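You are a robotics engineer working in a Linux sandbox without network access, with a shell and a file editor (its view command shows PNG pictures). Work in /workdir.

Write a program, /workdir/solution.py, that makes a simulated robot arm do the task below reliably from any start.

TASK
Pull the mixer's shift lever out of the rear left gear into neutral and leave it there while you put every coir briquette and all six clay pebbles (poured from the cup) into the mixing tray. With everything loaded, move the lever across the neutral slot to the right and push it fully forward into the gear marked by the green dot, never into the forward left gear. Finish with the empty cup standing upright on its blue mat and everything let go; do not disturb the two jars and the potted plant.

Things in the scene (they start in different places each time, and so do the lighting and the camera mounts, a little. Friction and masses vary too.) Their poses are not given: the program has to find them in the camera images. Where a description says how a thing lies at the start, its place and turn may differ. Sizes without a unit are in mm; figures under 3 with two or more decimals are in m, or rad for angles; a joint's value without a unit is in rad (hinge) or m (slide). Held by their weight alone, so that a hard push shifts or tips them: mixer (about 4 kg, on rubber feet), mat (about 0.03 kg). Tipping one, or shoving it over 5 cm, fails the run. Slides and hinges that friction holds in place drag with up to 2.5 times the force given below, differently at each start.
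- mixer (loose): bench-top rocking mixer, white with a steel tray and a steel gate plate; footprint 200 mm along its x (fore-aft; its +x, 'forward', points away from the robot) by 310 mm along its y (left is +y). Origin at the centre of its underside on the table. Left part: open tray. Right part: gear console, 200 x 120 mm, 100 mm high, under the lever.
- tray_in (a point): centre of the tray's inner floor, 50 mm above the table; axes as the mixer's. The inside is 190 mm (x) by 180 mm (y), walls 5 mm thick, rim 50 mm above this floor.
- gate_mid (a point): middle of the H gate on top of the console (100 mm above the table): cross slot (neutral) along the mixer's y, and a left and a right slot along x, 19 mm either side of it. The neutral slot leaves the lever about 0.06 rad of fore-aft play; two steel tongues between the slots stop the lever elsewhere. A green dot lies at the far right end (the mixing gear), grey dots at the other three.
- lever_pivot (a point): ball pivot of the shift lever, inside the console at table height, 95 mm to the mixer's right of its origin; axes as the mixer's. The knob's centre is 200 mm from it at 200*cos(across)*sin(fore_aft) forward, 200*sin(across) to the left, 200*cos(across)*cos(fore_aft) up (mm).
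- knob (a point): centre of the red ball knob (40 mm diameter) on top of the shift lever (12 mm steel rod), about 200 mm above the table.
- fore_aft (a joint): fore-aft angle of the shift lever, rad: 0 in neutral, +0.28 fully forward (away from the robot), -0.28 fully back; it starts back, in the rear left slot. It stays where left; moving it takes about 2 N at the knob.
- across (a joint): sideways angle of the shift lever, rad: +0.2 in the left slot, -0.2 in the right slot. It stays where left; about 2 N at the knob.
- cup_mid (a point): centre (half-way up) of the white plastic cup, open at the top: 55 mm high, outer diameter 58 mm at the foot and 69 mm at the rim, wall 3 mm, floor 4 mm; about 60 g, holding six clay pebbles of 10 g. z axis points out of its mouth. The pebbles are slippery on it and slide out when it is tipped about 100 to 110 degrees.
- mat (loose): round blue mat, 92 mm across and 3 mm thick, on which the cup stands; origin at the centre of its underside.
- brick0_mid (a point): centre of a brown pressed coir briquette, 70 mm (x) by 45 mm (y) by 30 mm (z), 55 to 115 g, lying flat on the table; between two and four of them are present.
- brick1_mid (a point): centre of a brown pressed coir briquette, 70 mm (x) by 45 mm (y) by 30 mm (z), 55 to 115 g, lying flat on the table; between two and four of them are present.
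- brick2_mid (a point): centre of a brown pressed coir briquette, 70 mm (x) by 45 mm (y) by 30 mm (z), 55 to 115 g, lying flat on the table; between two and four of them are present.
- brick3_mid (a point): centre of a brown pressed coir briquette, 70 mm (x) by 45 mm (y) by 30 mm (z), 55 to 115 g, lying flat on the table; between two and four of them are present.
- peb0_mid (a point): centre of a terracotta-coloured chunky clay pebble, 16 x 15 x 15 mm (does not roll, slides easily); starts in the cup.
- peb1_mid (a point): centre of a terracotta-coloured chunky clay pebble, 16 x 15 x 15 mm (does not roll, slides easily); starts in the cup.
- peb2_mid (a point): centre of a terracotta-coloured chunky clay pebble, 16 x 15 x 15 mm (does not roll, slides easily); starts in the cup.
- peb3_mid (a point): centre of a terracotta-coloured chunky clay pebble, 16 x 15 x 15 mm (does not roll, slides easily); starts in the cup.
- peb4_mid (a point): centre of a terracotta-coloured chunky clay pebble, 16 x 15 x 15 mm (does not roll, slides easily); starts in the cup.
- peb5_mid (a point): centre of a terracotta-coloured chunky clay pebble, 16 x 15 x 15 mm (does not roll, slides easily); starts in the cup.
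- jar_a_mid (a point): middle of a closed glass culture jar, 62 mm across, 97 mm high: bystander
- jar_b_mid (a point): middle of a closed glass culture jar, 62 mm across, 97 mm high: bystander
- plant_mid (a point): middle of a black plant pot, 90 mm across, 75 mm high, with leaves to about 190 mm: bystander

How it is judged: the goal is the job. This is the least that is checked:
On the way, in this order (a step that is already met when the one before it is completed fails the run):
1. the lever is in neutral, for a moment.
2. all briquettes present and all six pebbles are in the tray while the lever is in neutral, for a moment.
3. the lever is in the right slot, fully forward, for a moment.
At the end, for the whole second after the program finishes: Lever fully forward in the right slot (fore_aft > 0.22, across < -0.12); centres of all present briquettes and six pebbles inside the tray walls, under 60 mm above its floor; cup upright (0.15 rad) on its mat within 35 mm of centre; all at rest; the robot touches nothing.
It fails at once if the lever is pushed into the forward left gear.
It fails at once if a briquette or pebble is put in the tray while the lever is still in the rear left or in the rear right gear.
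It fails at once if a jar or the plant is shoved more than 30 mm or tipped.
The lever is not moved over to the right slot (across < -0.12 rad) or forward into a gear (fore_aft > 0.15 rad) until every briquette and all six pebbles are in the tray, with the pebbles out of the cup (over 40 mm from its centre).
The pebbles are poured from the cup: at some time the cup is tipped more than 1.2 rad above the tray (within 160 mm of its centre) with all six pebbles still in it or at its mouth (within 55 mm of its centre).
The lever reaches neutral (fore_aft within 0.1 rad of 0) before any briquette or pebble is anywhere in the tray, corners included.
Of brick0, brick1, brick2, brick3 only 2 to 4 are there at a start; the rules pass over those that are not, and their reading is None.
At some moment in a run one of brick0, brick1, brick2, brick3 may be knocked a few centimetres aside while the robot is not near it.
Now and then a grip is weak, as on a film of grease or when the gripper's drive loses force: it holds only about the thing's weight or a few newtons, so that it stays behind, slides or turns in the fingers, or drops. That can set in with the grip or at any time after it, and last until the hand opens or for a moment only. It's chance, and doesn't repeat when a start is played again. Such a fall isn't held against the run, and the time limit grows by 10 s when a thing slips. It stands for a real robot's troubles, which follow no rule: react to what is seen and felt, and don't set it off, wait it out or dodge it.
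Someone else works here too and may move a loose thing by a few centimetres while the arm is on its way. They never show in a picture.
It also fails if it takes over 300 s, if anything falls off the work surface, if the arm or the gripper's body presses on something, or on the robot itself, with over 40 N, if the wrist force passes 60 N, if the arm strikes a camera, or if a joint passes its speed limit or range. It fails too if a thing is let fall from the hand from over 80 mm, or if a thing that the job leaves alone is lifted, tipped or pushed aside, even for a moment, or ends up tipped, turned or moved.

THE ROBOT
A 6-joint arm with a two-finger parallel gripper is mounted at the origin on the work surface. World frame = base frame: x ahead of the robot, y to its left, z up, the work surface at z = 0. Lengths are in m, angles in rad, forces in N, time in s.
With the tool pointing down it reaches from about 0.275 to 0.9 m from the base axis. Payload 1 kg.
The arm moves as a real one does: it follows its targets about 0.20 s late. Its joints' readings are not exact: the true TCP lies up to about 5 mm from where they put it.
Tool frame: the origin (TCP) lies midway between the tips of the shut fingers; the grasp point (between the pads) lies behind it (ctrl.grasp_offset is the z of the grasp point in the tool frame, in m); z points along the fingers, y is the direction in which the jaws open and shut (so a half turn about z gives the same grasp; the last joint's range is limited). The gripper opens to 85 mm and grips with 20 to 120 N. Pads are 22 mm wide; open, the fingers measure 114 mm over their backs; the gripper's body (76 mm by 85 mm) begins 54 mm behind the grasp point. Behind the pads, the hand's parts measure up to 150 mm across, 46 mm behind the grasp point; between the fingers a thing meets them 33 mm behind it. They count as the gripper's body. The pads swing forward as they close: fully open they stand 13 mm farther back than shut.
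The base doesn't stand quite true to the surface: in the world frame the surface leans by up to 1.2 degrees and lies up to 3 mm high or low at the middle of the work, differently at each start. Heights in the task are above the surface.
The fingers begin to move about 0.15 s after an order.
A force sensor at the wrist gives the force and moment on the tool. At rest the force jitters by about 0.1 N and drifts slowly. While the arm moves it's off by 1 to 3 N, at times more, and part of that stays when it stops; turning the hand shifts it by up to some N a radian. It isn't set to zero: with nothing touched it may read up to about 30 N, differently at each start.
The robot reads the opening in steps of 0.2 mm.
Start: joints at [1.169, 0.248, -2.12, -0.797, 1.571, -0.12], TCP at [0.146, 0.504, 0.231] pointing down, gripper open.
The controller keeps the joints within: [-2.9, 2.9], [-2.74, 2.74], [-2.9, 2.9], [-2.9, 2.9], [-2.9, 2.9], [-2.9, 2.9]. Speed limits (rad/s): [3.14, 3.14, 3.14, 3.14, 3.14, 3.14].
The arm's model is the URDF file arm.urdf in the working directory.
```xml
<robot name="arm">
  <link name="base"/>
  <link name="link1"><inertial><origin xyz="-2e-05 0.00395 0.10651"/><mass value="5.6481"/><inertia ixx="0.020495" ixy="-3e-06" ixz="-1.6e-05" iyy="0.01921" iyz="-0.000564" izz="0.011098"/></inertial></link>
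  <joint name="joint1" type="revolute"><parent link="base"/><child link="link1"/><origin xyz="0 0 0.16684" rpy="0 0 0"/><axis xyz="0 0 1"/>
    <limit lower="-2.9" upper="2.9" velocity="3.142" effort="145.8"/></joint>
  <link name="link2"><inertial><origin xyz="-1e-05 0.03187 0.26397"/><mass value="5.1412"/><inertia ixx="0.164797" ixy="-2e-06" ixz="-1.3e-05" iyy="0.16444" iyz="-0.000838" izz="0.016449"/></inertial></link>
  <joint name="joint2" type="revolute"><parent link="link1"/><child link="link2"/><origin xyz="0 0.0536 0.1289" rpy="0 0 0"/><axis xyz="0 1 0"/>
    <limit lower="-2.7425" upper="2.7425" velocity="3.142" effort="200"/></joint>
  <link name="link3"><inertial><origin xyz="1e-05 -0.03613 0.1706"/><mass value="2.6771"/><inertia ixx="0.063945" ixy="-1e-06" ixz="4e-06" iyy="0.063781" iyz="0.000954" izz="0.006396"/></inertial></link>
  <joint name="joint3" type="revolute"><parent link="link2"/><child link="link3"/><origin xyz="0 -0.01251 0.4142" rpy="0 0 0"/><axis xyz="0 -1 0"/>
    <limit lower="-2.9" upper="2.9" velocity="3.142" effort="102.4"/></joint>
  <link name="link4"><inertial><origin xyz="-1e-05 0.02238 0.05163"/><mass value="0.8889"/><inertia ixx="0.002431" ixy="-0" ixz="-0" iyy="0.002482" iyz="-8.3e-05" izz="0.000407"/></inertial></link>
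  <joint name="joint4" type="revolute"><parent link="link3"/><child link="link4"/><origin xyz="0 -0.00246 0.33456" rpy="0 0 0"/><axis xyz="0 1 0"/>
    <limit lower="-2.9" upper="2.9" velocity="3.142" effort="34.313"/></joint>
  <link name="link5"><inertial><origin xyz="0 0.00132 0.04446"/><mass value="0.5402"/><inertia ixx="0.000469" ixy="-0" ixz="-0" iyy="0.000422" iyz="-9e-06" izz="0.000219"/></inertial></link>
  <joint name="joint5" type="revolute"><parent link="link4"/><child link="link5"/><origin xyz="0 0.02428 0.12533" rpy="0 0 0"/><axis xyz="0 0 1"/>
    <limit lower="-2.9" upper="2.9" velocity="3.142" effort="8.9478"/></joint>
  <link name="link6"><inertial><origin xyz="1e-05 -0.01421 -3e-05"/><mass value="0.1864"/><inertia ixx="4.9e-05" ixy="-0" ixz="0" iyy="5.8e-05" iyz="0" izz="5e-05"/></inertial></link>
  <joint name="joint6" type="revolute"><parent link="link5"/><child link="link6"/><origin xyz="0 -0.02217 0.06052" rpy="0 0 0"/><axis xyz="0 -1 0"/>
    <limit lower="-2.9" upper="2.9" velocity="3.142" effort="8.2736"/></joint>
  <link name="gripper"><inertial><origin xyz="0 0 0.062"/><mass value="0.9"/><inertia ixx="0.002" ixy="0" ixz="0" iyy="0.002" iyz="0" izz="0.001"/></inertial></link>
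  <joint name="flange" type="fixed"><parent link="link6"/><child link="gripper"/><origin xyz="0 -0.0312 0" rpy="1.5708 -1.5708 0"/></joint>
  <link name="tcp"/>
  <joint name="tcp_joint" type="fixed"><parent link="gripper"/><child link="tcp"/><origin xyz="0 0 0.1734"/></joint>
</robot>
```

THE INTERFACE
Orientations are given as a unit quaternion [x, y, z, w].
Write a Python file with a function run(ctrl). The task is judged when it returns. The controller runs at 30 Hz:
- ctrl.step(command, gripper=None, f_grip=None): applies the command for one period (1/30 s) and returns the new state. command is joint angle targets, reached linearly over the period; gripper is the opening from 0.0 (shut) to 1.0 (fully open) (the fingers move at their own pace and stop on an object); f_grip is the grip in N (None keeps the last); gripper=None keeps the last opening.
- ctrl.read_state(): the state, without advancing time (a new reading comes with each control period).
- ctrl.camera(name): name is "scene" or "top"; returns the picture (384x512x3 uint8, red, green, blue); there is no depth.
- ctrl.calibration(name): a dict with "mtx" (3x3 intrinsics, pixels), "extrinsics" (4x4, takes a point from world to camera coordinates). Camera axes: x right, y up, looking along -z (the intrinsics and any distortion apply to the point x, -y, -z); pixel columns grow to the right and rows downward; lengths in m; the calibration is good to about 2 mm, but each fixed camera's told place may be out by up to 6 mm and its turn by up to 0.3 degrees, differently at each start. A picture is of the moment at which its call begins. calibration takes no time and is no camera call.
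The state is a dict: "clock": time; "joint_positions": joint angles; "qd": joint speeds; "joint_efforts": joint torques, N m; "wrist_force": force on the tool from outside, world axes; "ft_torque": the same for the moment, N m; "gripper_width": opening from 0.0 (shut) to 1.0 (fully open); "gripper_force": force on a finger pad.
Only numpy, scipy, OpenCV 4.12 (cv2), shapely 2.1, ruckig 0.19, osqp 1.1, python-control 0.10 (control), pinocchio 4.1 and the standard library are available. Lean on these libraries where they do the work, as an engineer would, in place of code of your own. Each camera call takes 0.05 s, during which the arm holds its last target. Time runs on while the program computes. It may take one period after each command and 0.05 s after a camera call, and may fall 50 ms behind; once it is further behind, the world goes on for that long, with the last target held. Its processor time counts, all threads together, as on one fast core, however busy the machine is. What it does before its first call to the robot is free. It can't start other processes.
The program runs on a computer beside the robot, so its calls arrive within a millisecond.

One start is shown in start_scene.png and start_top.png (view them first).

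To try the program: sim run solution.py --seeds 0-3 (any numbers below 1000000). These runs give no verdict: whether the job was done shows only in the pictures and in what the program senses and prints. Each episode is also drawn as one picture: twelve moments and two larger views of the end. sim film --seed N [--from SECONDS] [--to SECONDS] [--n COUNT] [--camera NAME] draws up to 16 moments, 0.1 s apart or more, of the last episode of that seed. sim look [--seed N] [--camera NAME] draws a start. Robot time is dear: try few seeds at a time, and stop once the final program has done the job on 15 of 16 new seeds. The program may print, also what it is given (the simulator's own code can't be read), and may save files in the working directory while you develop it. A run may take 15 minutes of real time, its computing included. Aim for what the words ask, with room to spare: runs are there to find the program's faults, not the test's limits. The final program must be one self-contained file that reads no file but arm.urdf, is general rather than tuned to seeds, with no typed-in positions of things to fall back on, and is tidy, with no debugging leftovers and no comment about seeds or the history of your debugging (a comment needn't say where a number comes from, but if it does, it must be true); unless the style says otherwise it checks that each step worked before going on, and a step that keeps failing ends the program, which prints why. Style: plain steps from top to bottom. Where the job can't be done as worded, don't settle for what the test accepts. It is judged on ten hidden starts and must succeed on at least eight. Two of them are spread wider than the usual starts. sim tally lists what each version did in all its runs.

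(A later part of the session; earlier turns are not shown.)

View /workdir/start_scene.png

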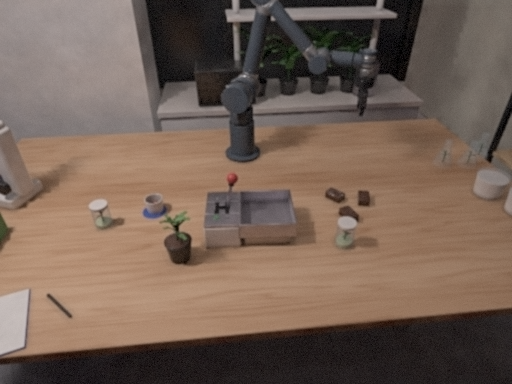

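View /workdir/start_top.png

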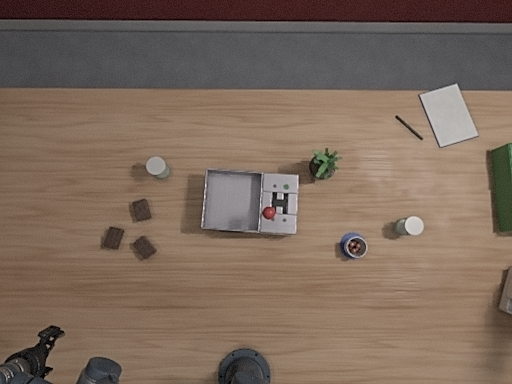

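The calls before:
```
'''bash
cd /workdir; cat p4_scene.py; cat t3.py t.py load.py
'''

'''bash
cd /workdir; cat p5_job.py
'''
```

```text
# ---------------------------------------------------------------------------------- the scene

ROBOT_BASE = Solid(np.zeros(2), 0.36, radius=0.09)


class Scene:
    """What the cameras last showed."""

    def __init__(self, ctrl, arm):
        self.ctrl, self.arm = ctrl, arm
        self.cameras = {name: Camera(ctrl.calibration(name)) for name in ("top", "scene")}
        self.top = self.front = None             # the pictures of the last look
        self.off_table = None                    # where the top one shows the arm, the mixer or a bystander
        self.mixer = self.lever = self.load = self.cup = self.mat = None
        self.mixer_seen = self.cup_seen = self.cup_full = False
        self.bystanders, self.bricks, self.pebbles = [], [], []
        self.dropped = False                     # the cup has fallen since the last look all round

    def picture(self, name, frames=3):
        self.arm.settle()
        rgb = np.mean([self.ctrl.camera(name) for _ in range(frames)], 0)
        return Picture(self.cameras[name], rgb, self.arm.balls(self.arm.pose, self.arm.q))

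    def look(self):
        self.front = self.picture("scene", 2)
        self.top = self.picture("top")
        self.find_things()

    def find_things(self):
        """Find everything in the last top picture; what the arm hides is taken to be where it was."""
        pic = self.top

        def in_view(solid):
            return solid is None or pic.shows(rim_points(solid, 0.005)) > 0.95

        mixer = (self.mixer and follow_mixer(pic, self.mixer)) or find_mixer(pic)
        lever = find_lever(pic, mixer) if mixer else None
        self.mixer_seen = lever is not None
        if self.mixer_seen:
            self.mixer, self.lever, self.load = mixer, lever, find_load(pic, mixer)
        elif self.mixer is None:
            raise Stop("I can't find the mixer and its lever")
        hidden = pic.arm | solid_mask(pic, self.mixer, 0.004) | solid_mask(pic, self.knob, 0.008)
        for solid in self.bystanders[:3]:        # the jars and the pot; things show through the leaves
            hidden |= solid_mask(pic, solid, 0.004)
        self.off_table = hidden.copy()

        cup = find_cup(pic, hidden)
        self.cup_seen = cup is not None and in_view(cup)
        if self.cup_seen:
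            self.cup, self.cup_full = cup, pebble_tint(pic, cup) > 0.14
        elif self.cup is None:
            raise Stop("I can't find the cup")
        if in_view(self.mat):
            xy = find_mat(pic, hidden)
            self.mat = Solid(self.cup.xy if xy is None else xy, MAT_TOP, radius=MAT_RADIUS)   # no blue: under the cup
        hidden |= solid_mask(pic, self.cup, 0.004) | solid_mask(pic, self.mat, 0.008)

        if not self.bystanders:
            self.bystanders = find_jars(pic, hidden) + find_plant(pic, hidden)
            for solid in self.bystanders[:3]:
                hidden |= solid_mask(pic, solid, 0.004)

        def updated(known, found):
            unseen = [old for old in known if not in_view(old)]
            return unseen + [new for new in found if all(old.gap_in_plan(new.xy) > 0.005 for old in unseen)]

        self.bricks = updated(self.bricks, find_bricks(pic, hidden))
        for brick in self.bricks:
            hidden |= solid_mask(pic, brick, 0.006)
        self.pebbles = updated(self.pebbles, find_pebbles(pic, hidden))

    def look_at_mat(self):
        """A quick look from above that brings the mat's place up to date, if the arm doesn't hide it."""
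        pic = self.picture("top", 2)
        xy = find_mat(pic, pic.arm | solid_mask(pic, self.mixer, 0.004))
        if xy is not None and pic.shows(rim_points(self.mat, 0.03)) > 0.95:
            self.mat.xy = xy

    def has_moved(self, solid):
        """Whether the front camera shows a thing elsewhere than at the last look."""
        share = change(self.front, self.picture("scene", 2), solid)
        if share > 0.02: print("DBG change", round(solid.top, 3), round(share, 3))
        return share > 0.05

    def mixer_has_moved(self):
        """A quick look from above that brings the mixer's place up to date."""
        mixer = follow_mixer(self.picture("top", 2), self.mixer)
        print("DBG follow", mixer and (mixer.xy - self.mixer.xy)) if mixer is None or np.linalg.norm(mixer.xy - self.mixer.xy) > 0.002 else 0
        if mixer is None or np.linalg.norm(mixer.xy - self.mixer.xy) < 0.005:
            return False
        print("the mixer has been moved")
        self.mixer = mixer
        return True

    @property
    def knob(self):
        centre = knob_place(self.mixer, *self.lever)
        return Solid(centre[:2], centre[2] + KNOB_RADIUS, radius=KNOB_RADIUS, bottom=centre[2] - KNOB_RADIUS)

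    @property
    def console(self):
        return Solid(self.mixer.place(PIVOT), MIXER_TOP, (0.1, 0.065), self.mixer.yaw)

    def obstacles(self, but=None):
        """Everything on the table, but for the thing in hand."""
        def part(x, y, half_x, half_y, top):
            return Solid(self.mixer.place([x, y]), top, (half_x, half_y), self.mixer.yaw)

        mixer = [self.console, part(*TRAY_MID, 0.1, 0.095, TRAY_FLOOR),
                 part(0, 0.1525, 0.1, 0.0025, MIXER_TOP), part(0.0975, 0.06, 0.0025, 0.095, MIXER_TOP),
                 part(-0.0975, 0.06, 0.0025, 0.095, MIXER_TOP)]
        rod = Solid((self.mixer.place(PIVOT) + 3 * self.knob.xy) / 4, self.knob.bottom, radius=0.022)
        loose = [solid for solid in (self.cup, *self.bricks) if solid is not but]
        return [*mixer, rod, self.knob, ROBOT_BASE, *self.bystanders, *loose]

    def free_spot(self, wish, room):
        """The place on the bare table nearest to the wished one that has this much room round it."""
        xy = PLAN_XY[::5, ::5].reshape(-1, 2)
        gap = np.min([solid.gap_in_plan(xy) for solid in (*self.obstacles(), self.mat)], 0)
        reach = np.linalg.norm(xy, axis=1)
        xy = xy[(gap > room) & (reach > 0.42) & (reach < 0.76) & (np.abs(xy[:, 1]) < 0.6)]
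        for spot in sorted(xy, key=lambda spot: np.linalg.norm(spot - wish)):
            pose = hand_pose(spot, 0.0, bearing(spot))
            if room_along(self.arm, [pose, raised(pose, 0.17)], hand_balls(0.0), self.obstacles(), 0.03) >= 0.03:
                return spot
        raise Stop("there is no free place on the table")


def rim_points(solid, margin):
    """Points on and round the top of a solid."""
    grid = np.array(list(itertools.product((-1, -0.5, 0, 0.5, 1), repeat=2))) * solid.half
    xy = np.unique(grid, axis=0)[:, None] + np.vstack([circle(solid.radius + margin, 8), [0, 0]])
    return at_height(solid.place(xy.reshape(-1, 2)), solid.top)


# ---------------------------------------------------------------------------------- getting about

def room_along(arm, waypoints, balls, solids, needed=-np.inf):
    """Least clearance of the hand and the arm on the way through the waypoints."""
    poses = np.vstack([between(a, b) for a, b in zip(waypoints, waypoints[1:])])
    room = clearance(carried(balls, poses), solids)
    if room < needed:
        return room
    joints = arm.trace(poses)
    if joints is None:
        return -np.inf
    links = np.array([arm.link_balls(q)[NEAR_TABLE] for q in joints[::2]])
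    others = [solid for solid in solids if solid is not ROBOT_BASE]
    return min(room, clearance(links, others) - 0.01, (links[..., 2] - links[..., 3]).min() - 0.02)


def plan_route(arm, scene, goal, held=None, load=np.empty((0, 4))):
    """Waypoints to the goal: up, across (perhaps round the mixer's near side) and down.

    A thing in hand is carried low, and not over anything that it would upset if it fell.
    """
    start, solids = arm.pose, scene.obstacles(but=held)
    balls = np.vstack([hand_balls(arm.opening), load])
    delicate = [solid for solid in (*scene.bystanders, scene.cup, scene.console) if solid is not held]
    heights = [0.0, 0.17, 0.21, 0.28, 0.34]
    vias = [scene.mixer.place(xy) for xy in itertools.product((-0.135, -0.19), (-0.24, -0.1, 0.0, 0.06))]
    vias += [scene.mixer.place([0.0, 0.24]), 0.42 * heading(bearing(start + goal))]
    routes = [[start, goal]]
    for height in heights:
        first, last = (raised(pose, max(pose[2], height)) for pose in (start, goal))
        routes.append([start, first, last, goal])
        for xy, yaw_of in itertools.product(vias, (first, last)):
            via = hand_pose(xy, first[2], *yaw_of[3:])
            low = raised(via, start[2])
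            routes += [[start, first, via, last, goal], [start, low, raised(via, last[2]), last, goal]]

    def cost(route):
        legs = np.diff(route, axis=0)
        lengths = np.linalg.norm(legs[:, :3], axis=1)
        total = lengths.sum() + 0.15 * np.count_nonzero(lengths)
        if held:
            total += 8 * lengths @ (np.array(route)[1:, 2] + np.array(route)[:-1, 2]) / 2
            under = np.linspace(np.array(route)[:-1, :2], np.array(route)[1:, :2], 12)[1:-1]
            total += 2.0 * any(solid.gap_in_plan(under).min() < 0.025 for solid in delicate)
        return total

    ends = min(clearance(carried(balls, pose), solids) for pose in (start, goal))
    for needed in (min(0.022, ends - 0.001), min(0.008, ends - 0.003)):
        for route in sorted(routes, key=cost):
            if room_along(arm, route, balls, solids, needed) >= needed:
                return [b for a, b in zip(route, route[1:]) if not np.allclose(a, b)]
    raise Stop("I can't find a clear way for the hand")


def go(arm, scene, goal):
    for pose in plan_route(arm, scene, goal):
        arm.move(pose)


def carry(arm, scene, goal, held, load, speed):
    """Take the thing in hand to the goal; False as soon as the fingers have lost it."""
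    for pose in plan_route(arm, scene, goal, held, load):
        if not holding(arm):
            break
        arm.move(pose, speed)
    return holding(arm)


def holding(arm):
    return arm.width > 0.65 * arm.opening


def look_from_beside(arm, scene, thing=None, near=None):
    """Look, with the hand near the thing (or a given place) but the arm hiding neither it nor the mixer."""
    camera, solids = scene.cameras["top"], scene.obstacles()
    wanted = np.vstack([rim_points(scene.mixer, 0.02)] + ([rim_points(thing, 0.03)] if thing else []))
    cols, rows = np.clip(camera.project(wanted), 0, [511, 383]).astype(int).T
    if near is None:
        near = thing.xy if thing else arm.pose[:2]
    spots = [r * heading(a) for r in (0.42, 0.5, 0.58, 0.66) for a in np.arange(-1.44, 1.45, 0.12)]
    for xy in sorted(spots, key=lambda xy: np.linalg.norm(xy - near)):
        pose = hand_pose(xy, 0.17, bearing(xy))
        q = arm.solve(pose)
        if q is None:
            continue
        balls = arm.balls(pose, q)
        if not camera.cover((384, 512), balls)[rows, cols].any() and clearance(balls[NEAR_TABLE], solids) > 0.035:
            go(arm, scene, pose)
            scene.look()
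            return
    raise Stop("I can't find a place from which the arm hides nothing")


def look_from_other_side(arm, scene, thing=None):
    look_from_beside(arm, scene, thing, near=[0.2, -0.45 * np.sign(arm.pose[1])])


def look_at_mixer(arm, scene):
    for look in (look_from_beside, look_from_other_side, look_from_other_side):
        look(arm, scene)
        if scene.mixer_seen:
            return
    raise Stop("I can't see the mixer and its lever any more")


from t import *
from load import load
import full
full.print=lambda *a:None
def new():
    sc=Scene.__new__(Scene);sc.mixer=sc.cup=sc.mat=None;sc.bystanders=[];sc.bricks=[];sc.pebbles=[];return sc
B=np.array([[.146,.504,.3,.09]])
if __name__=='__main__':
  P,log=L(19269);T=[p for p in P if p['name']=='top'];pic=PIC(T[0]);u,v=pic.camera.project(np.array([.505,.41,.03])).astype(int)
  print(T[0]['rgb'][v,u-18:u+18].T)
  for a in (pic.brown,pic.grey,pic.tint/pic.level):print((a[v,u-18:u+18]*100).round().astype(int))
  D=load();st=[];o=[]
  for i,d in enumerate(D):
    sc=new();rgb=np.mean(d['top'][:3],0);sc.top=Picture(Camera(d['cal']['top']),rgb,B)
    try:sc.find_things()
    except Stop as e:print(i,e);continue
    fr=Picture(Camera(d['cal']['scene']),np.mean(d['scene'][:2],0),B);pic=sc.top
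    for b in sc.bricks:
        p=rim_points(b,-.008)[::9];p=at_height(b.xy+circle(.01,8),.03);f=lambda q,a:float(np.median(q.camera.sample(a,p)))
        st.append([i,f(pic,pic.brown),f(pic,pic.grey),f(pic,pic.luma)/pic.wood_luma,f(fr,fr.brown),f(fr,fr.luma)/fr.wood_luma,b.top])
    im=rgb.astype(np.uint8).copy()
    for b in sc.bricks:cv2.circle(im,tuple(pic.camera.project(at_height(b.xy,.03)).astype(int)),3,(0,255,255),-1)
    for j in sc.bystanders[:3]+[sc.cup]:cv2.circle(im,tuple(pic.camera.project(at_height(j.xy,j.top)).astype(int)),2,(255,0,255),-1)
    if i>=30:o.append(im[110:290,90:440])
    if sc.pebbles:print(i,'pebbles')
  st=np.array(st);print(st[np.argsort(-st[:,3])[:12]]);print(np.percentile(st,[0,5,50,95,100],axis=0))
  cv2.imwrite('m.png',np.vstack([np.hstack(o[i*6:i*6+6]) for i in range(len(o)//6)])[...,::-1])
from show import *
from full import *
np.set_printoptions(precision=3,suppress=True,linewidth=200)
def PIC(p):
    c=Camera.__new__(Camera);c.mtx=p['mtx'];c.view=p['view'];return Picture(c,p['rgb'],p['balls'])
if __name__=='__main__':
  for tag in (28617,23369,114,51790):
    P,log=L(tag);m=None;prev=None;print(tag)
    for i,p in enumerate(P):
        if p['name']!='top' or abs(p['pose'][4])>.1:continue
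        pic=PIC(p);m0=find_mixer(pic,None);m=find_mixer(pic,m);fr=PIC(P[i-1])
        hid=pic.arm|solid_mask(pic,m,.004);cup,pl=find_cup(pic,.003,hid)
        h2=hid|solid_mask(pic,cup,.03);pl2=find_cup(pic,.003,h2)[1]
        for j in find_jars(pic,h2) if prev is None else []:pass
        br=find_bricks(pic,hid|solid_mask(pic,cup,.02))
        print(' ',round(p['t']),m0 is not None,m.xy,find_lever(pic,m),round(pl,2),round(pl2,2),[(round(1e3*min([np.linalg.norm(b.xy-c.xy) for c in br]+[.999])),round(float(change(prev[0],fr,b)),2)) for b in prev[1]] if prev else '')
        prev=(fr,br)
import pickle,glob,numpy as np
def load():
    return [pickle.load(open(f,'rb')) for f in sorted(glob.glob('data/cap_*.pkl'))]
import cv2
def proj(cal,P):
    P=np.asarray(P,float);E=cal['extrinsics'];c=P@E[:3,:3].T+E[:3,3]
    c=c*[1,-1,-1];u=c@cal['mtx'].T
    return u[...,:2]/u[...,2:]
def rect(cal,img,z,res=.002,x=(.15,.95),y=(-.7,.7)):
    X,Y=np.meshgrid(np.arange(x[1],x[0],-res),np.arange(y[1],y[0],-res),indexing='ij')
    u=proj(cal,np.stack([X,Y,X*0+z],-1)).astype(np.float32)
    return cv2.remap(img,u[...,0],u[...,1],cv2.INTER_CUBIC)
```

```text
# ---------------------------------------------------------------------------------- the survey

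def feel_table(arm, scene, xy):
    """Touch the table with shut fingers; returns the point touched."""
    above = hand_pose(xy, 0.14, bearing(xy))
    go(arm, scene, above)
    arm.move(raised(above, GRASP_OFFSET + 0.022))
    if not arm.creep(raised(above, GRASP_OFFSET - 0.025)):
        raise Stop("the fingers didn't meet the table")
    point = arm.touched - [0, 0, GRASP_OFFSET]
    arm.move(above)
    return point


def sight_fingertips(arm, scene, side):
    """Show the shut fingers to the top camera; returns their tip and the pixel at which it shows."""
    for x in (0.24, 0.18):
        xy = scene.free_spot([x, side * 0.36], 0.09)
        go(arm, scene, hand_pose(xy, 0.14, bearing(xy) + side * 1.3, 0.9))
        pic, frame = scene.picture("top"), arm.measured_frame()
        box = np.array([[x, y, z] for z in (-0.003, -0.045) for x in (-0.011, 0.011) for y in (-0.0075, 0.0075)])
        corners = (box + [0, 0, GRASP_OFFSET]) @ frame.rotation.T + frame.translation
        shift, likeness = find_fingertips(pic, corners)
        ax = np.diff(pic.camera.project(np.array([corners[4:].mean(0), corners[:4].mean(0)])), axis=0)[0]; ax /= np.linalg.norm(ax); print("DBG tips", shift, round(shift @ ax, 2), likeness)
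        if likeness > 0.8:
            tip = corners[:4].mean(0)
            return tip, pic.camera.project(tip) + shift
    raise Stop("the top camera can't make out the fingertips")


def survey(arm, scene):
    """Measure how the table lies and how the top camera really sits, both as the arm finds them."""
    arm.fingers(0.0, 20, wait=False)
    far_ahead = scene.free_spot([2.0, 0.5], 0.10)
    touches, sightings = [feel_table(arm, scene, far_ahead)], []
    for side in (1, -1):
        touches.append(feel_table(arm, scene, scene.free_spot([0.24, side * 0.36], 0.10)))
        sightings.append(sight_fingertips(arm, scene, side))

    touches = np.array(touches)
    slope_x, slope_y, height = np.linalg.solve(at_height(touches[:, :2], 1.0), touches[:, 2])
    print("DBG table", touches, slope_x, slope_y, height)
    if np.hypot(slope_x, slope_y) > 0.045:
        raise Stop("the three touches don't fit a nearly level table")
    table = pin.SE3(pin.exp3(np.array([slope_y, -slope_x, 0.0])), np.array([0.0, 0.0, height]))

    camera = scene.cameras["top"]
    told = camera.view
    tips, pixels = (np.array(column) for column in zip(*sightings))

    def misfit(error):
        """Pixel errors, and the camera's shift and turn, each in units of its likely size."""
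        camera.view = pin.SE3(pin.exp3(0.002 * error[3:]), 0.003 * error[:3]).homogeneous @ told
        return np.concatenate([(camera.project(tips) - pixels).ravel() / 0.4, error])

    misfit(least_squares(misfit, np.zeros(6)).x)
    for each in scene.cameras.values():
        each.view = each.view @ table.homogeneous
    arm.table = table
    arm.pose = arm.measured_pose()
    arm.fingers(FULL_OPEN, wait=False)
    scene.bystanders, scene.bricks = [], []
    scene.find_things()


# ---------------------------------------------------------------------------------- the lever

LEVER_FORCE = 9.0                        # N; more than the lever drags, less than tips the mixer


def push_lever(arm, scene, goal, to_stop):
    """Take the knob loosely between the pads and push it straight to the goal angles.

    The push ends early if the lever is blocked or the mixer is moved.
    """
    start, end = knob_place(scene.mixer, *scene.lever), knob_place(scene.mixer, *goal)
    way = (end - start) / np.linalg.norm(end - start)
    yaw = wrist_yaw(start, bearing(way) + np.pi / 2, np.pi)
    at_knob = hand_pose(start, start[2], yaw)
    arm.fingers(FULL_OPEN, 20, wait=False)
    go(arm, scene, raised(at_knob, 0.30))
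    if scene.has_moved(scene.knob):
        return
    arm.move(raised(at_knob, start[2] + 0.032))
    if not arm.creep(at_knob, speed=0.03):
        slack = 0.002
        arm.fingers(2 * (KNOB_RADIUS + slack))
        zero = arm.force
        for beyond, speed in ((-0.022, 0.025), (-0.006, 0.02), (0.004 if to_stop else 0.0, 0.006)):
            pose = np.array([*(end + (slack + beyond) * way), yaw, 0.0])
            if (pose - arm.pose)[:3] @ way < 0.001:
                continue
            if scene.mixer_has_moved() or arm.creep(pose, LEVER_FORCE, speed, zero):
                print("DBG push stopped", beyond, arm.force - zero)
                break
        arm.fingers(2 * KNOB_RADIUS + 0.018)
    arm.move(raised(arm.pose, 0.28))


def shift_to_neutral(arm, scene):
    """Along the slot the lever is in, until it is seen in the middle."""
    for _ in range(5):
        look_at_mixer(arm, scene)
        fore_aft, across = scene.lever
        print("DBG lever", scene.lever)
        if abs(fore_aft) < 0.035:
            return
        push_lever(arm, scene, (0.0, across), to_stop=False)
    raise Stop("the lever won't go into neutral")


def shift_to_mixing_gear(arm, scene):
    """Across the neutral slot, and forward only once the lever is seen in line with the right slot."""
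    for _ in range(4):
        if scene.lever[0] < 0.1:
            if abs(scene.lever[0]) > 0.04:
                shift_to_neutral(arm, scene)
            push_lever(arm, scene, (0.0, -GEAR_ACROSS), to_stop=True)
            look_at_mixer(arm, scene)
            print("DBG lever", scene.lever)
        if scene.lever[1] < -0.155:
            push_lever(arm, scene, (GEAR_FORE, -0.195), to_stop=True)
            look_at_mixer(arm, scene)
            print("DBG lever", scene.lever)
            if scene.lever[0] > GEAR_FORE - 0.02:
                return
    raise Stop("the lever won't go into the mixing gear")


# ---------------------------------------------------------------------------------- the briquettes

HOVER = 0.11                             # height of the grasp point over a thing on the table
OVER_RIM = 0.165                         # the same, with a briquette clear of the tray's rim
BRICK_CELLS = 0.070 * 0.045 / CELL ** 2
SLOTS = [TRAY_MID + xy for xy in ((0.035, 0.046), (-0.035, 0.046), (0.035, -0.036), (-0.035, -0.036))]


def plan_brick_grasp(arm, scene, brick):
    """The plainest grasp with room to spare: (room, pose, opening, size between the pads)."""
    solids, best = scene.obstacles(but=brick), (-np.inf, None, None, None)
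    for lengthwise, lean, shift, spare in itertools.product(
            (0, 1), (0, 0.3, -0.3, 0.55, -0.55), (0, 0.012, -0.012), (0.034, 0.016)):
        if lengthwise and best[0] > 0.004:
            break
        size = 2 * brick.half[1 - lengthwise]
        yaw = brick.yaw + lengthwise * np.pi / 2
        xy = brick.xy + shift * heading(yaw)
        pose = hand_pose(xy, max(0.026, brick.top - 0.012), wrist_yaw(xy, yaw, np.pi), lean)
        opening = min(size + spare, FULL_OPEN)
        room = room_along(arm, [pose, raised(pose, OVER_RIM)], hand_balls(opening), solids, best[0])
        if room > best[0] + 0.002:
            best = (room, pose, opening, size)
        if room > 0.010:
            break
    return best


def plan_brick_place(arm, scene, brick, grasp):
    """The pose that sets the briquette on a free place in the tray, or None if the hand doesn't fit."""
    grid = [TRAY_MID + xy for xy in itertools.product(np.arange(-0.035, 0.036, 0.0175), (0.046, 0.005, -0.036))]
    shift = (grasp[:2] - brick.xy) @ heading(grasp[3])

    def taken(slot):
        return np.count_nonzero(np.all(np.abs(scene.load - slot) < [0.034, 0.036], axis=1)) // 40

    balls = hand_balls(arm.width + 0.009)
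    slots = sorted(SLOTS + grid, key=taken)
    for slot in [s for s in slots if taken(s) <= taken(slots[0]) + 1]:
        middle = scene.mixer.place(slot)
        yaws = [wrist_yaw(middle, scene.mixer.yaw + side * np.pi / 2) for side in (1, -1)]
        for yaw in sorted(yaws, key=lambda yaw: abs(yaw - grasp[3])):
            pose = hand_pose(middle + shift * heading(yaw), TRAY_FLOOR + grasp[2], yaw, grasp[4])
            if room_along(arm, [pose, raised(pose, OVER_RIM)], balls, scene.obstacles(but=brick)) > 0.003:
                return pose
    return None


def take_brick(arm, scene, brick):
    """Grip the briquette and lift it; returns the grasp, or None if it has to be looked for again."""
    room, grasp, opening, size = plan_brick_grasp(arm, scene, brick)
    print("DBG grasp", room, grasp, opening, brick.top)
    if room < 0.002:
        raise Stop("there is no room for the hand round a briquette")
    arm.fingers(opening, wait=False)
    go(arm, scene, raised(grasp, max(HOVER, brick.top + 0.08)))
    if scene.has_moved(brick):
        print("the briquette has been moved")
        return None
    arm.move(raised(grasp, brick.top + 0.022), CAREFUL)
    if arm.creep(grasp, speed=0.026) or not arm.grip(size, 50):
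        print("the fingers missed the briquette")
        arm.fingers(opening)
        arm.move(raised(grasp, OVER_RIM))
        return None
    arm.move(raised(grasp, grasp[2] + 0.06), CAREFUL)
    return grasp


def put_brick(arm, scene, brick, grasp):
    """Set the briquette down in the tray, or in the open if the hand doesn't fit there as it holds it."""
    load = in_hand(brick, grasp)
    for tries_left in (2, 1, 0):
        place = plan_brick_place(arm, scene, brick, grasp) if tries_left and arm.width < 0.06 else None
        if place is None:
            place = hand_pose(scene.free_spot(brick.xy, 0.10), *grasp[2:])
        if not carry(arm, scene, raised(place, OVER_RIM), brick, load, FAST):
            print("the briquette slipped out of the fingers")
            arm.fingers(FULL_OPEN)
            return
        arm.move(raised(place, place[2] + 0.057), CAREFUL)
        if not scene.mixer_has_moved():
            arm.creep(raised(place, place[2] - 0.005), speed=0.027)
            print("DBG set", arm.pose[2] - place[2], arm.width)
            if arm.pose[2] < place[2] + 0.042:
                arm.fingers(min(arm.opening + 0.009, FULL_OPEN))
                arm.move(raised(place, OVER_RIM))
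                scene.bricks = [other for other in scene.bricks if other is not brick]
                return
            print("the briquette met something on the way down")
        arm.move(raised(place, OVER_RIM))
        scene.mixer_has_moved()
    raise Stop("I can't set the briquette down")


def load_bricks(arm, scene, count):
    """Briquettes with room round them go first; each is looked at again just before it is taken."""
    for _ in range(14):
        if not scene.bricks:
            look_from_beside(arm, scene, scene.cup)
            if not scene.bricks and len(scene.load) < (count - 0.5) * BRICK_CELLS:
                look_from_other_side(arm, scene)
            if not scene.bricks:
                return
        wanted = max(scene.bricks, key=lambda b: min(0.06, *(s.gap_in_plan(b.xy) for s in scene.obstacles(b)))
                     - 0.02 * np.linalg.norm(b.xy - arm.pose[:2]))
        look_from_beside(arm, scene, wanted)
        print("DBG bricks", np.array([b.xy for b in scene.bricks]).round(3).tolist(), len(scene.load), scene.lever)
        if abs(scene.lever[0]) > 0.075:
            shift_to_neutral(arm, scene)
        elif scene.bricks:
            brick = min(scene.bricks, key=lambda b: np.linalg.norm(b.xy - wanted.xy))
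            if np.linalg.norm(brick.xy - wanted.xy) < 0.08 and scene.top.shows(rim_points(brick, 0.01)) > 0.95:
                grasp = take_brick(arm, scene, brick)
                if grasp is not None:
                    put_brick(arm, scene, brick, grasp)
    raise Stop("I can't get all the briquettes into the tray")


# ---------------------------------------------------------------------------------- the cup

BELOW_RIM = 0.017                        # the cup is gripped this far below its rim
CUP_GRIP_HEIGHT = MAT_TOP + CUP_HEIGHT - BELOW_RIM
POUR_LEAN = 0.85                         # the hand's lean with the cup upright in it
POUR_TIP = 2.2                           # well past the angle at which the pebbles slide
OVER_CUP = 0.13


def plan_cup_pose(arm, scene, xy, lean):
    """The hand's pose round the rim of the cup standing at xy, with room to spare; or None."""
    solids, best = scene.obstacles(but=scene.cup), (0.002, None)
    for turned in sorted(np.arange(-2.6, 2.61, 0.2), key=lambda a: abs(a + 1.45)):
        pose = hand_pose(xy, CUP_GRIP_HEIGHT, bearing(xy) + turned, lean)
        room = room_along(arm, [pose, raised(pose, OVER_CUP)], hand_balls(FULL_OPEN), solids, best[0])
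        if room > best[0] + 0.002:
            best = (room, pose)
        if room > 0.018:
            break
    print("DBG cup pose", best)
    return best[1]


def plan_pour(arm, scene):
    """Three poses over the tray: cup upright, about to spill, and tipped right over, away from the lever."""
    middle, best = scene.mixer.place(TRAY_MID), (0.002, None)
    balls = np.vstack([hand_balls(arm.opening), cup_load(POUR_LEAN)])
    yaw = bearing(middle) - np.pi / 2
    for back, first, last in itertools.product((0.022, 0.012, 0.0), (-0.2, 0.1), (0.1, 0.2, 0.0)):
        poses = [hand_pose(middle + shift * heading(yaw), z, yaw + turned, POUR_LEAN - tip)
                 for shift, z, turned, tip in ((-0.025, 0.18, first, 0), (back, 0.155, last, 1.4),
                                               (back, 0.146, last, POUR_TIP))]
        room = room_along(arm, poses, balls, scene.obstacles(but=scene.cup), best[0])
        if room > best[0] + 0.002:
            best = (room, poses)
        if room > 0.012:
            break
    print("DBG pour", best[0], best[1] and best[1][2][:2] - middle)
    if best[1] is None:
        raise Stop("there is no room to tip the cup over the tray")
    return best[1]


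def lean_that_rights_cup(arm, scene):
    """The hand's lean at which the cup is upright, in case it has turned between the pads.

    Its rim shows from above when the hand leans well to one side or the other; if it shows at
    neither, the cup is in line with the hand.
    """
    start = arm.pose
    for lean in (POUR_LEAN, -POUR_LEAN):
        arm.move(hand_pose(start, start[2], start[3] + 0.3 * (lean < 0), lean), CAREFUL)
        pic = scene.picture("top")
        _, plainness = fit_rim(pic, start[:2], start[2] + BELOW_RIM)
        print("DBG in hand", lean, plainness)
        if plainness > RIM_PLAIN:
            return lean
    arm.move(hand_pose(start, start[2], start[3], 0.0), CAREFUL)
    return 0.0


def take_cup(arm, scene, grasp, unsure=0.0):
    """Grip the cup and lift it a little; it may lie up to `unsure` higher than thought. True if in hand."""
    above = raised(grasp, scene.cup.top + unsure + 0.07)
    arm.fingers(FULL_OPEN, wait=False)
    go(arm, scene, above)
    if scene.has_moved(scene.cup):
        print("the cup has been moved")
        return False
    arm.move(raised(grasp, scene.cup.top + unsure + 0.02), CAREFUL)
    arm.creep(grasp, 3.0)
    print("DBG cup depth", arm.pose[2] - grasp[2])
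    if arm.pose[2] > grasp[2] + unsure + 0.005 or not arm.grip(CUP_RIM + CUP_FOOT, 50):
        print("the fingers missed the cup")
        arm.fingers(FULL_OPEN)
        arm.move(above, CAREFUL)
        return False
    arm.move(raised(arm.pose, arm.pose[2] + 0.025), CAREFUL)
    return True


def cup_load(lean):
    """Balls that outline the cup, in the axes of a hand that holds it upright with this lean."""
    cup = Solid(np.zeros(2), MAT_TOP + CUP_HEIGHT, radius=CUP_RIM)
    return in_hand(cup, hand_pose(cup.xy, CUP_GRIP_HEIGHT, 0.0, lean))


def carry_cup(arm, scene, goal, lean):
    """True if the cup is still in hand at the goal; if it isn't, the hand opens and rises."""
    if holding(arm) and carry(arm, scene, goal, scene.cup, cup_load(lean), CAREFUL):
        return True
    print("the cup slipped out of the fingers")
    scene.dropped = True
    arm.move(raised(arm.pose, arm.pose[2] + 0.07))
    arm.fingers(FULL_OPEN)
    return False


def stand_cup(arm, scene, lean, on_mat=True):
    """Stand the cup on its mat; or in the open, if so told or if the hand doesn't fit there."""
    place = plan_cup_pose(arm, scene, scene.mat.xy, lean) if on_mat else None
    if place is None:
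        place = plan_cup_pose(arm, scene, scene.free_spot(scene.mat.xy, 0.14), lean)
    if place is None:
        raise Stop("there is no room to stand the cup down")
    if carry_cup(arm, scene, raised(place, place[2] + 0.04), lean):
        arm.creep(raised(place, place[2] - 0.012), 3.0, 0.02)
        print("DBG cup set", arm.pose[2] - place[2])
        arm.fingers(FULL_OPEN)
        arm.move(raised(place, OVER_CUP), CAREFUL)
        scene.cup = Solid(place[:2], MAT_TOP + CUP_HEIGHT, radius=CUP_RIM)


def shift_cup(arm, scene, on_mat):
    """Move the cup, in an upright hand, onto its mat or into the open."""
    grasp = plan_cup_pose(arm, scene, scene.cup.xy, 0.0)
    if grasp is None:
        raise Stop("there is no room for the hand round the cup")
    if take_cup(arm, scene, grasp):
        stand_cup(arm, scene, 0.0, on_mat)


def pour_cup(arm, scene, grasp):
    """Take the cup, tip it over the tray and stand it down again; True if it was tipped."""
    if not take_cup(arm, scene, grasp):
        return False
    for _ in range(2):
        upright, brink, tipped = plan_pour(arm, scene)
        if not carry_cup(arm, scene, upright, POUR_LEAN):
            return False
        if not scene.mixer_has_moved():
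            break
    arm.move(brink, CAREFUL)
    arm.move(tipped, CAREFUL)
    arm.wait(0.8)
    arm.move(brink)
    arm.move(upright)
    scene.look_at_mat()
    stand_cup(arm, scene, lean_that_rights_cup(arm, scene) if holding(arm) else POUR_LEAN)
    return True


def rescue_cup(arm, scene):
    """Pick up a cup that has fallen over or into the tray, and stand it down."""
    find = find_fallen_cup(scene.top, scene.mixer, scene.off_table)
    if find is None:
        raise Stop("I can't find the cup")
    cup, mouth = find
    scene.cup = cup
    print("picking up the fallen cup")
    if mouth is None:
        grasps = [(hand_pose(cup.xy, cup.top - BELOW_RIM, bearing(cup.xy) + turned), 0.0)
                  for turned in np.arange(-1.6, 1.6, 0.2)]
    else:
        yaw = wrist_yaw(cup.xy, mouth, np.pi)
        side = np.sign(np.cos(yaw - mouth))
        grasps = [(hand_pose(cup.xy + 0.01 * heading(mouth), cup.bottom + 0.029, yaw, side * lean), side * (lean - 1.5))
                  for lean in (0.7, 0.55, 0.4)]

    def room(option):
        path = [option[0], raised(option[0], cup.top + 0.1)]
        return min(0.012, room_along(arm, path, hand_balls(FULL_OPEN), scene.obstacles(but=cup)))

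    grasp, lean = max(grasps, key=room)
    print("DBG rescue", grasp, room((grasp,)))
    if room((grasp, lean)) < -0.002:
        raise Stop("there is no room for the hand round the fallen cup")
    if take_cup(arm, scene, grasp, unsure=0.03 if cup.bottom > 0 else 0.005):
        arm.move(raised(grasp, cup.top + 0.08), CAREFUL)
        stand_cup(arm, scene, lean)


def rescue_pebble(arm, scene, to_cup):
    """Pick up a spilt pebble and put it back in the cup or, if that has been poured, in the tray."""
    pebble = scene.pebbles[0]
    print("picking up a spilt pebble")
    solids, opening = scene.obstacles() + scene.pebbles[1:], 0.04

    def room(pose):
        return min(0.012, room_along(arm, [pose, raised(pose, HOVER)], hand_balls(opening), solids))

    grasp = max((hand_pose(pebble.xy, GRASP_OFFSET + 0.003, bearing(pebble.xy) + turned, lean)
                 for lean in (0, 0.4, -0.4) for turned in np.arange(-1.6, 1.6, 0.4)), key=room)
    arm.fingers(opening, wait=False)
    go(arm, scene, raised(grasp, HOVER))
    arm.move(raised(grasp, grasp[2] + 0.022), CAREFUL)
    arm.creep(grasp)
    gripped = arm.grip(PEBBLE, 20)
    arm.move(raised(grasp, HOVER), CAREFUL)
    scene.pebbles = scene.pebbles[1:]
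    xy, z = (scene.cup.xy, scene.cup.top + 0.006) if to_cup else (scene.mixer.place(TRAY_MID), 0.104)
    place = hand_pose(xy, z, wrist_yaw(xy, grasp[3], np.pi))
    if gripped and carry(arm, scene, raised(place, z + 0.05), pebble, in_hand(pebble, grasp), FAST):
        arm.move(raised(place, z + 0.02), CAREFUL)
        arm.creep(place)
        arm.fingers(PEBBLE + 0.012)
        arm.move(raised(place, z + 0.06))


def empty_cup(arm, scene):
    """Until the cup stands empty on its mat and no pebble lies about, do what the last look calls for."""
    poured, marks = False, scene.pebbles     # nothing can have been spilt yet, so these aren't pebbles
    for _ in range(14):
        if not scene.cup_seen:
            look_from_other_side(arm, scene, scene.cup)
        print("DBG cup off", scene.cup.xy - scene.mat.xy, len(scene.load))
        scene.pebbles = [p for p in scene.pebbles if all(mark.gap_in_plan(p.xy) > 0 for mark in marks)]
        if not scene.cup_seen:
            rescue_cup(arm, scene)
        elif scene.pebbles:
            rescue_pebble(arm, scene, to_cup=not poured)
        elif scene.cup_full:
            grasp = plan_cup_pose(arm, scene, scene.cup.xy, POUR_LEAN)
            if grasp is None:
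                shift_cup(arm, scene, on_mat=False)
            else:
                poured |= pour_cup(arm, scene, grasp)
        elif np.linalg.norm(scene.cup.xy - scene.mat.xy) > 0.02:
            shift_cup(arm, scene, on_mat=True)
        else:
            return
        look_from_beside(arm, scene, scene.cup)
        if scene.dropped:
            scene.dropped = False
            look_from_other_side(arm, scene, scene.cup)
    raise Stop("I can't get the cup emptied and back on its mat")


# ---------------------------------------------------------------------------------- the job

def check_loaded(arm, scene, count):
    """Before the lever leaves the left of the neutral slot: nothing may be left outside the tray."""
    if not scene.mixer_seen:
        look_at_mixer(arm, scene)
    if scene.bricks:
        load_bricks(arm, scene, count)
    if not console_is_bare(scene.top, scene.mixer, scene.knob):
        raise Stop("something has fallen on the console instead of into the tray")


def run(ctrl):
    arm = Arm(ctrl)
    scene = Scene(ctrl, arm)
    try:
        scene.look()
        count = len(scene.bricks)
        survey(arm, scene)
        shift_to_neutral(arm, scene)
        load_bricks(arm, scene, count)
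        empty_cup(arm, scene)
        check_loaded(arm, scene, count)
        shift_to_mixing_gear(arm, scene)
        print("done: loaded, and the lever is at fore_aft %.2f, across %.2f" % tuple(scene.lever))
    except Stop as reason:
        print("stopped:", reason)
```

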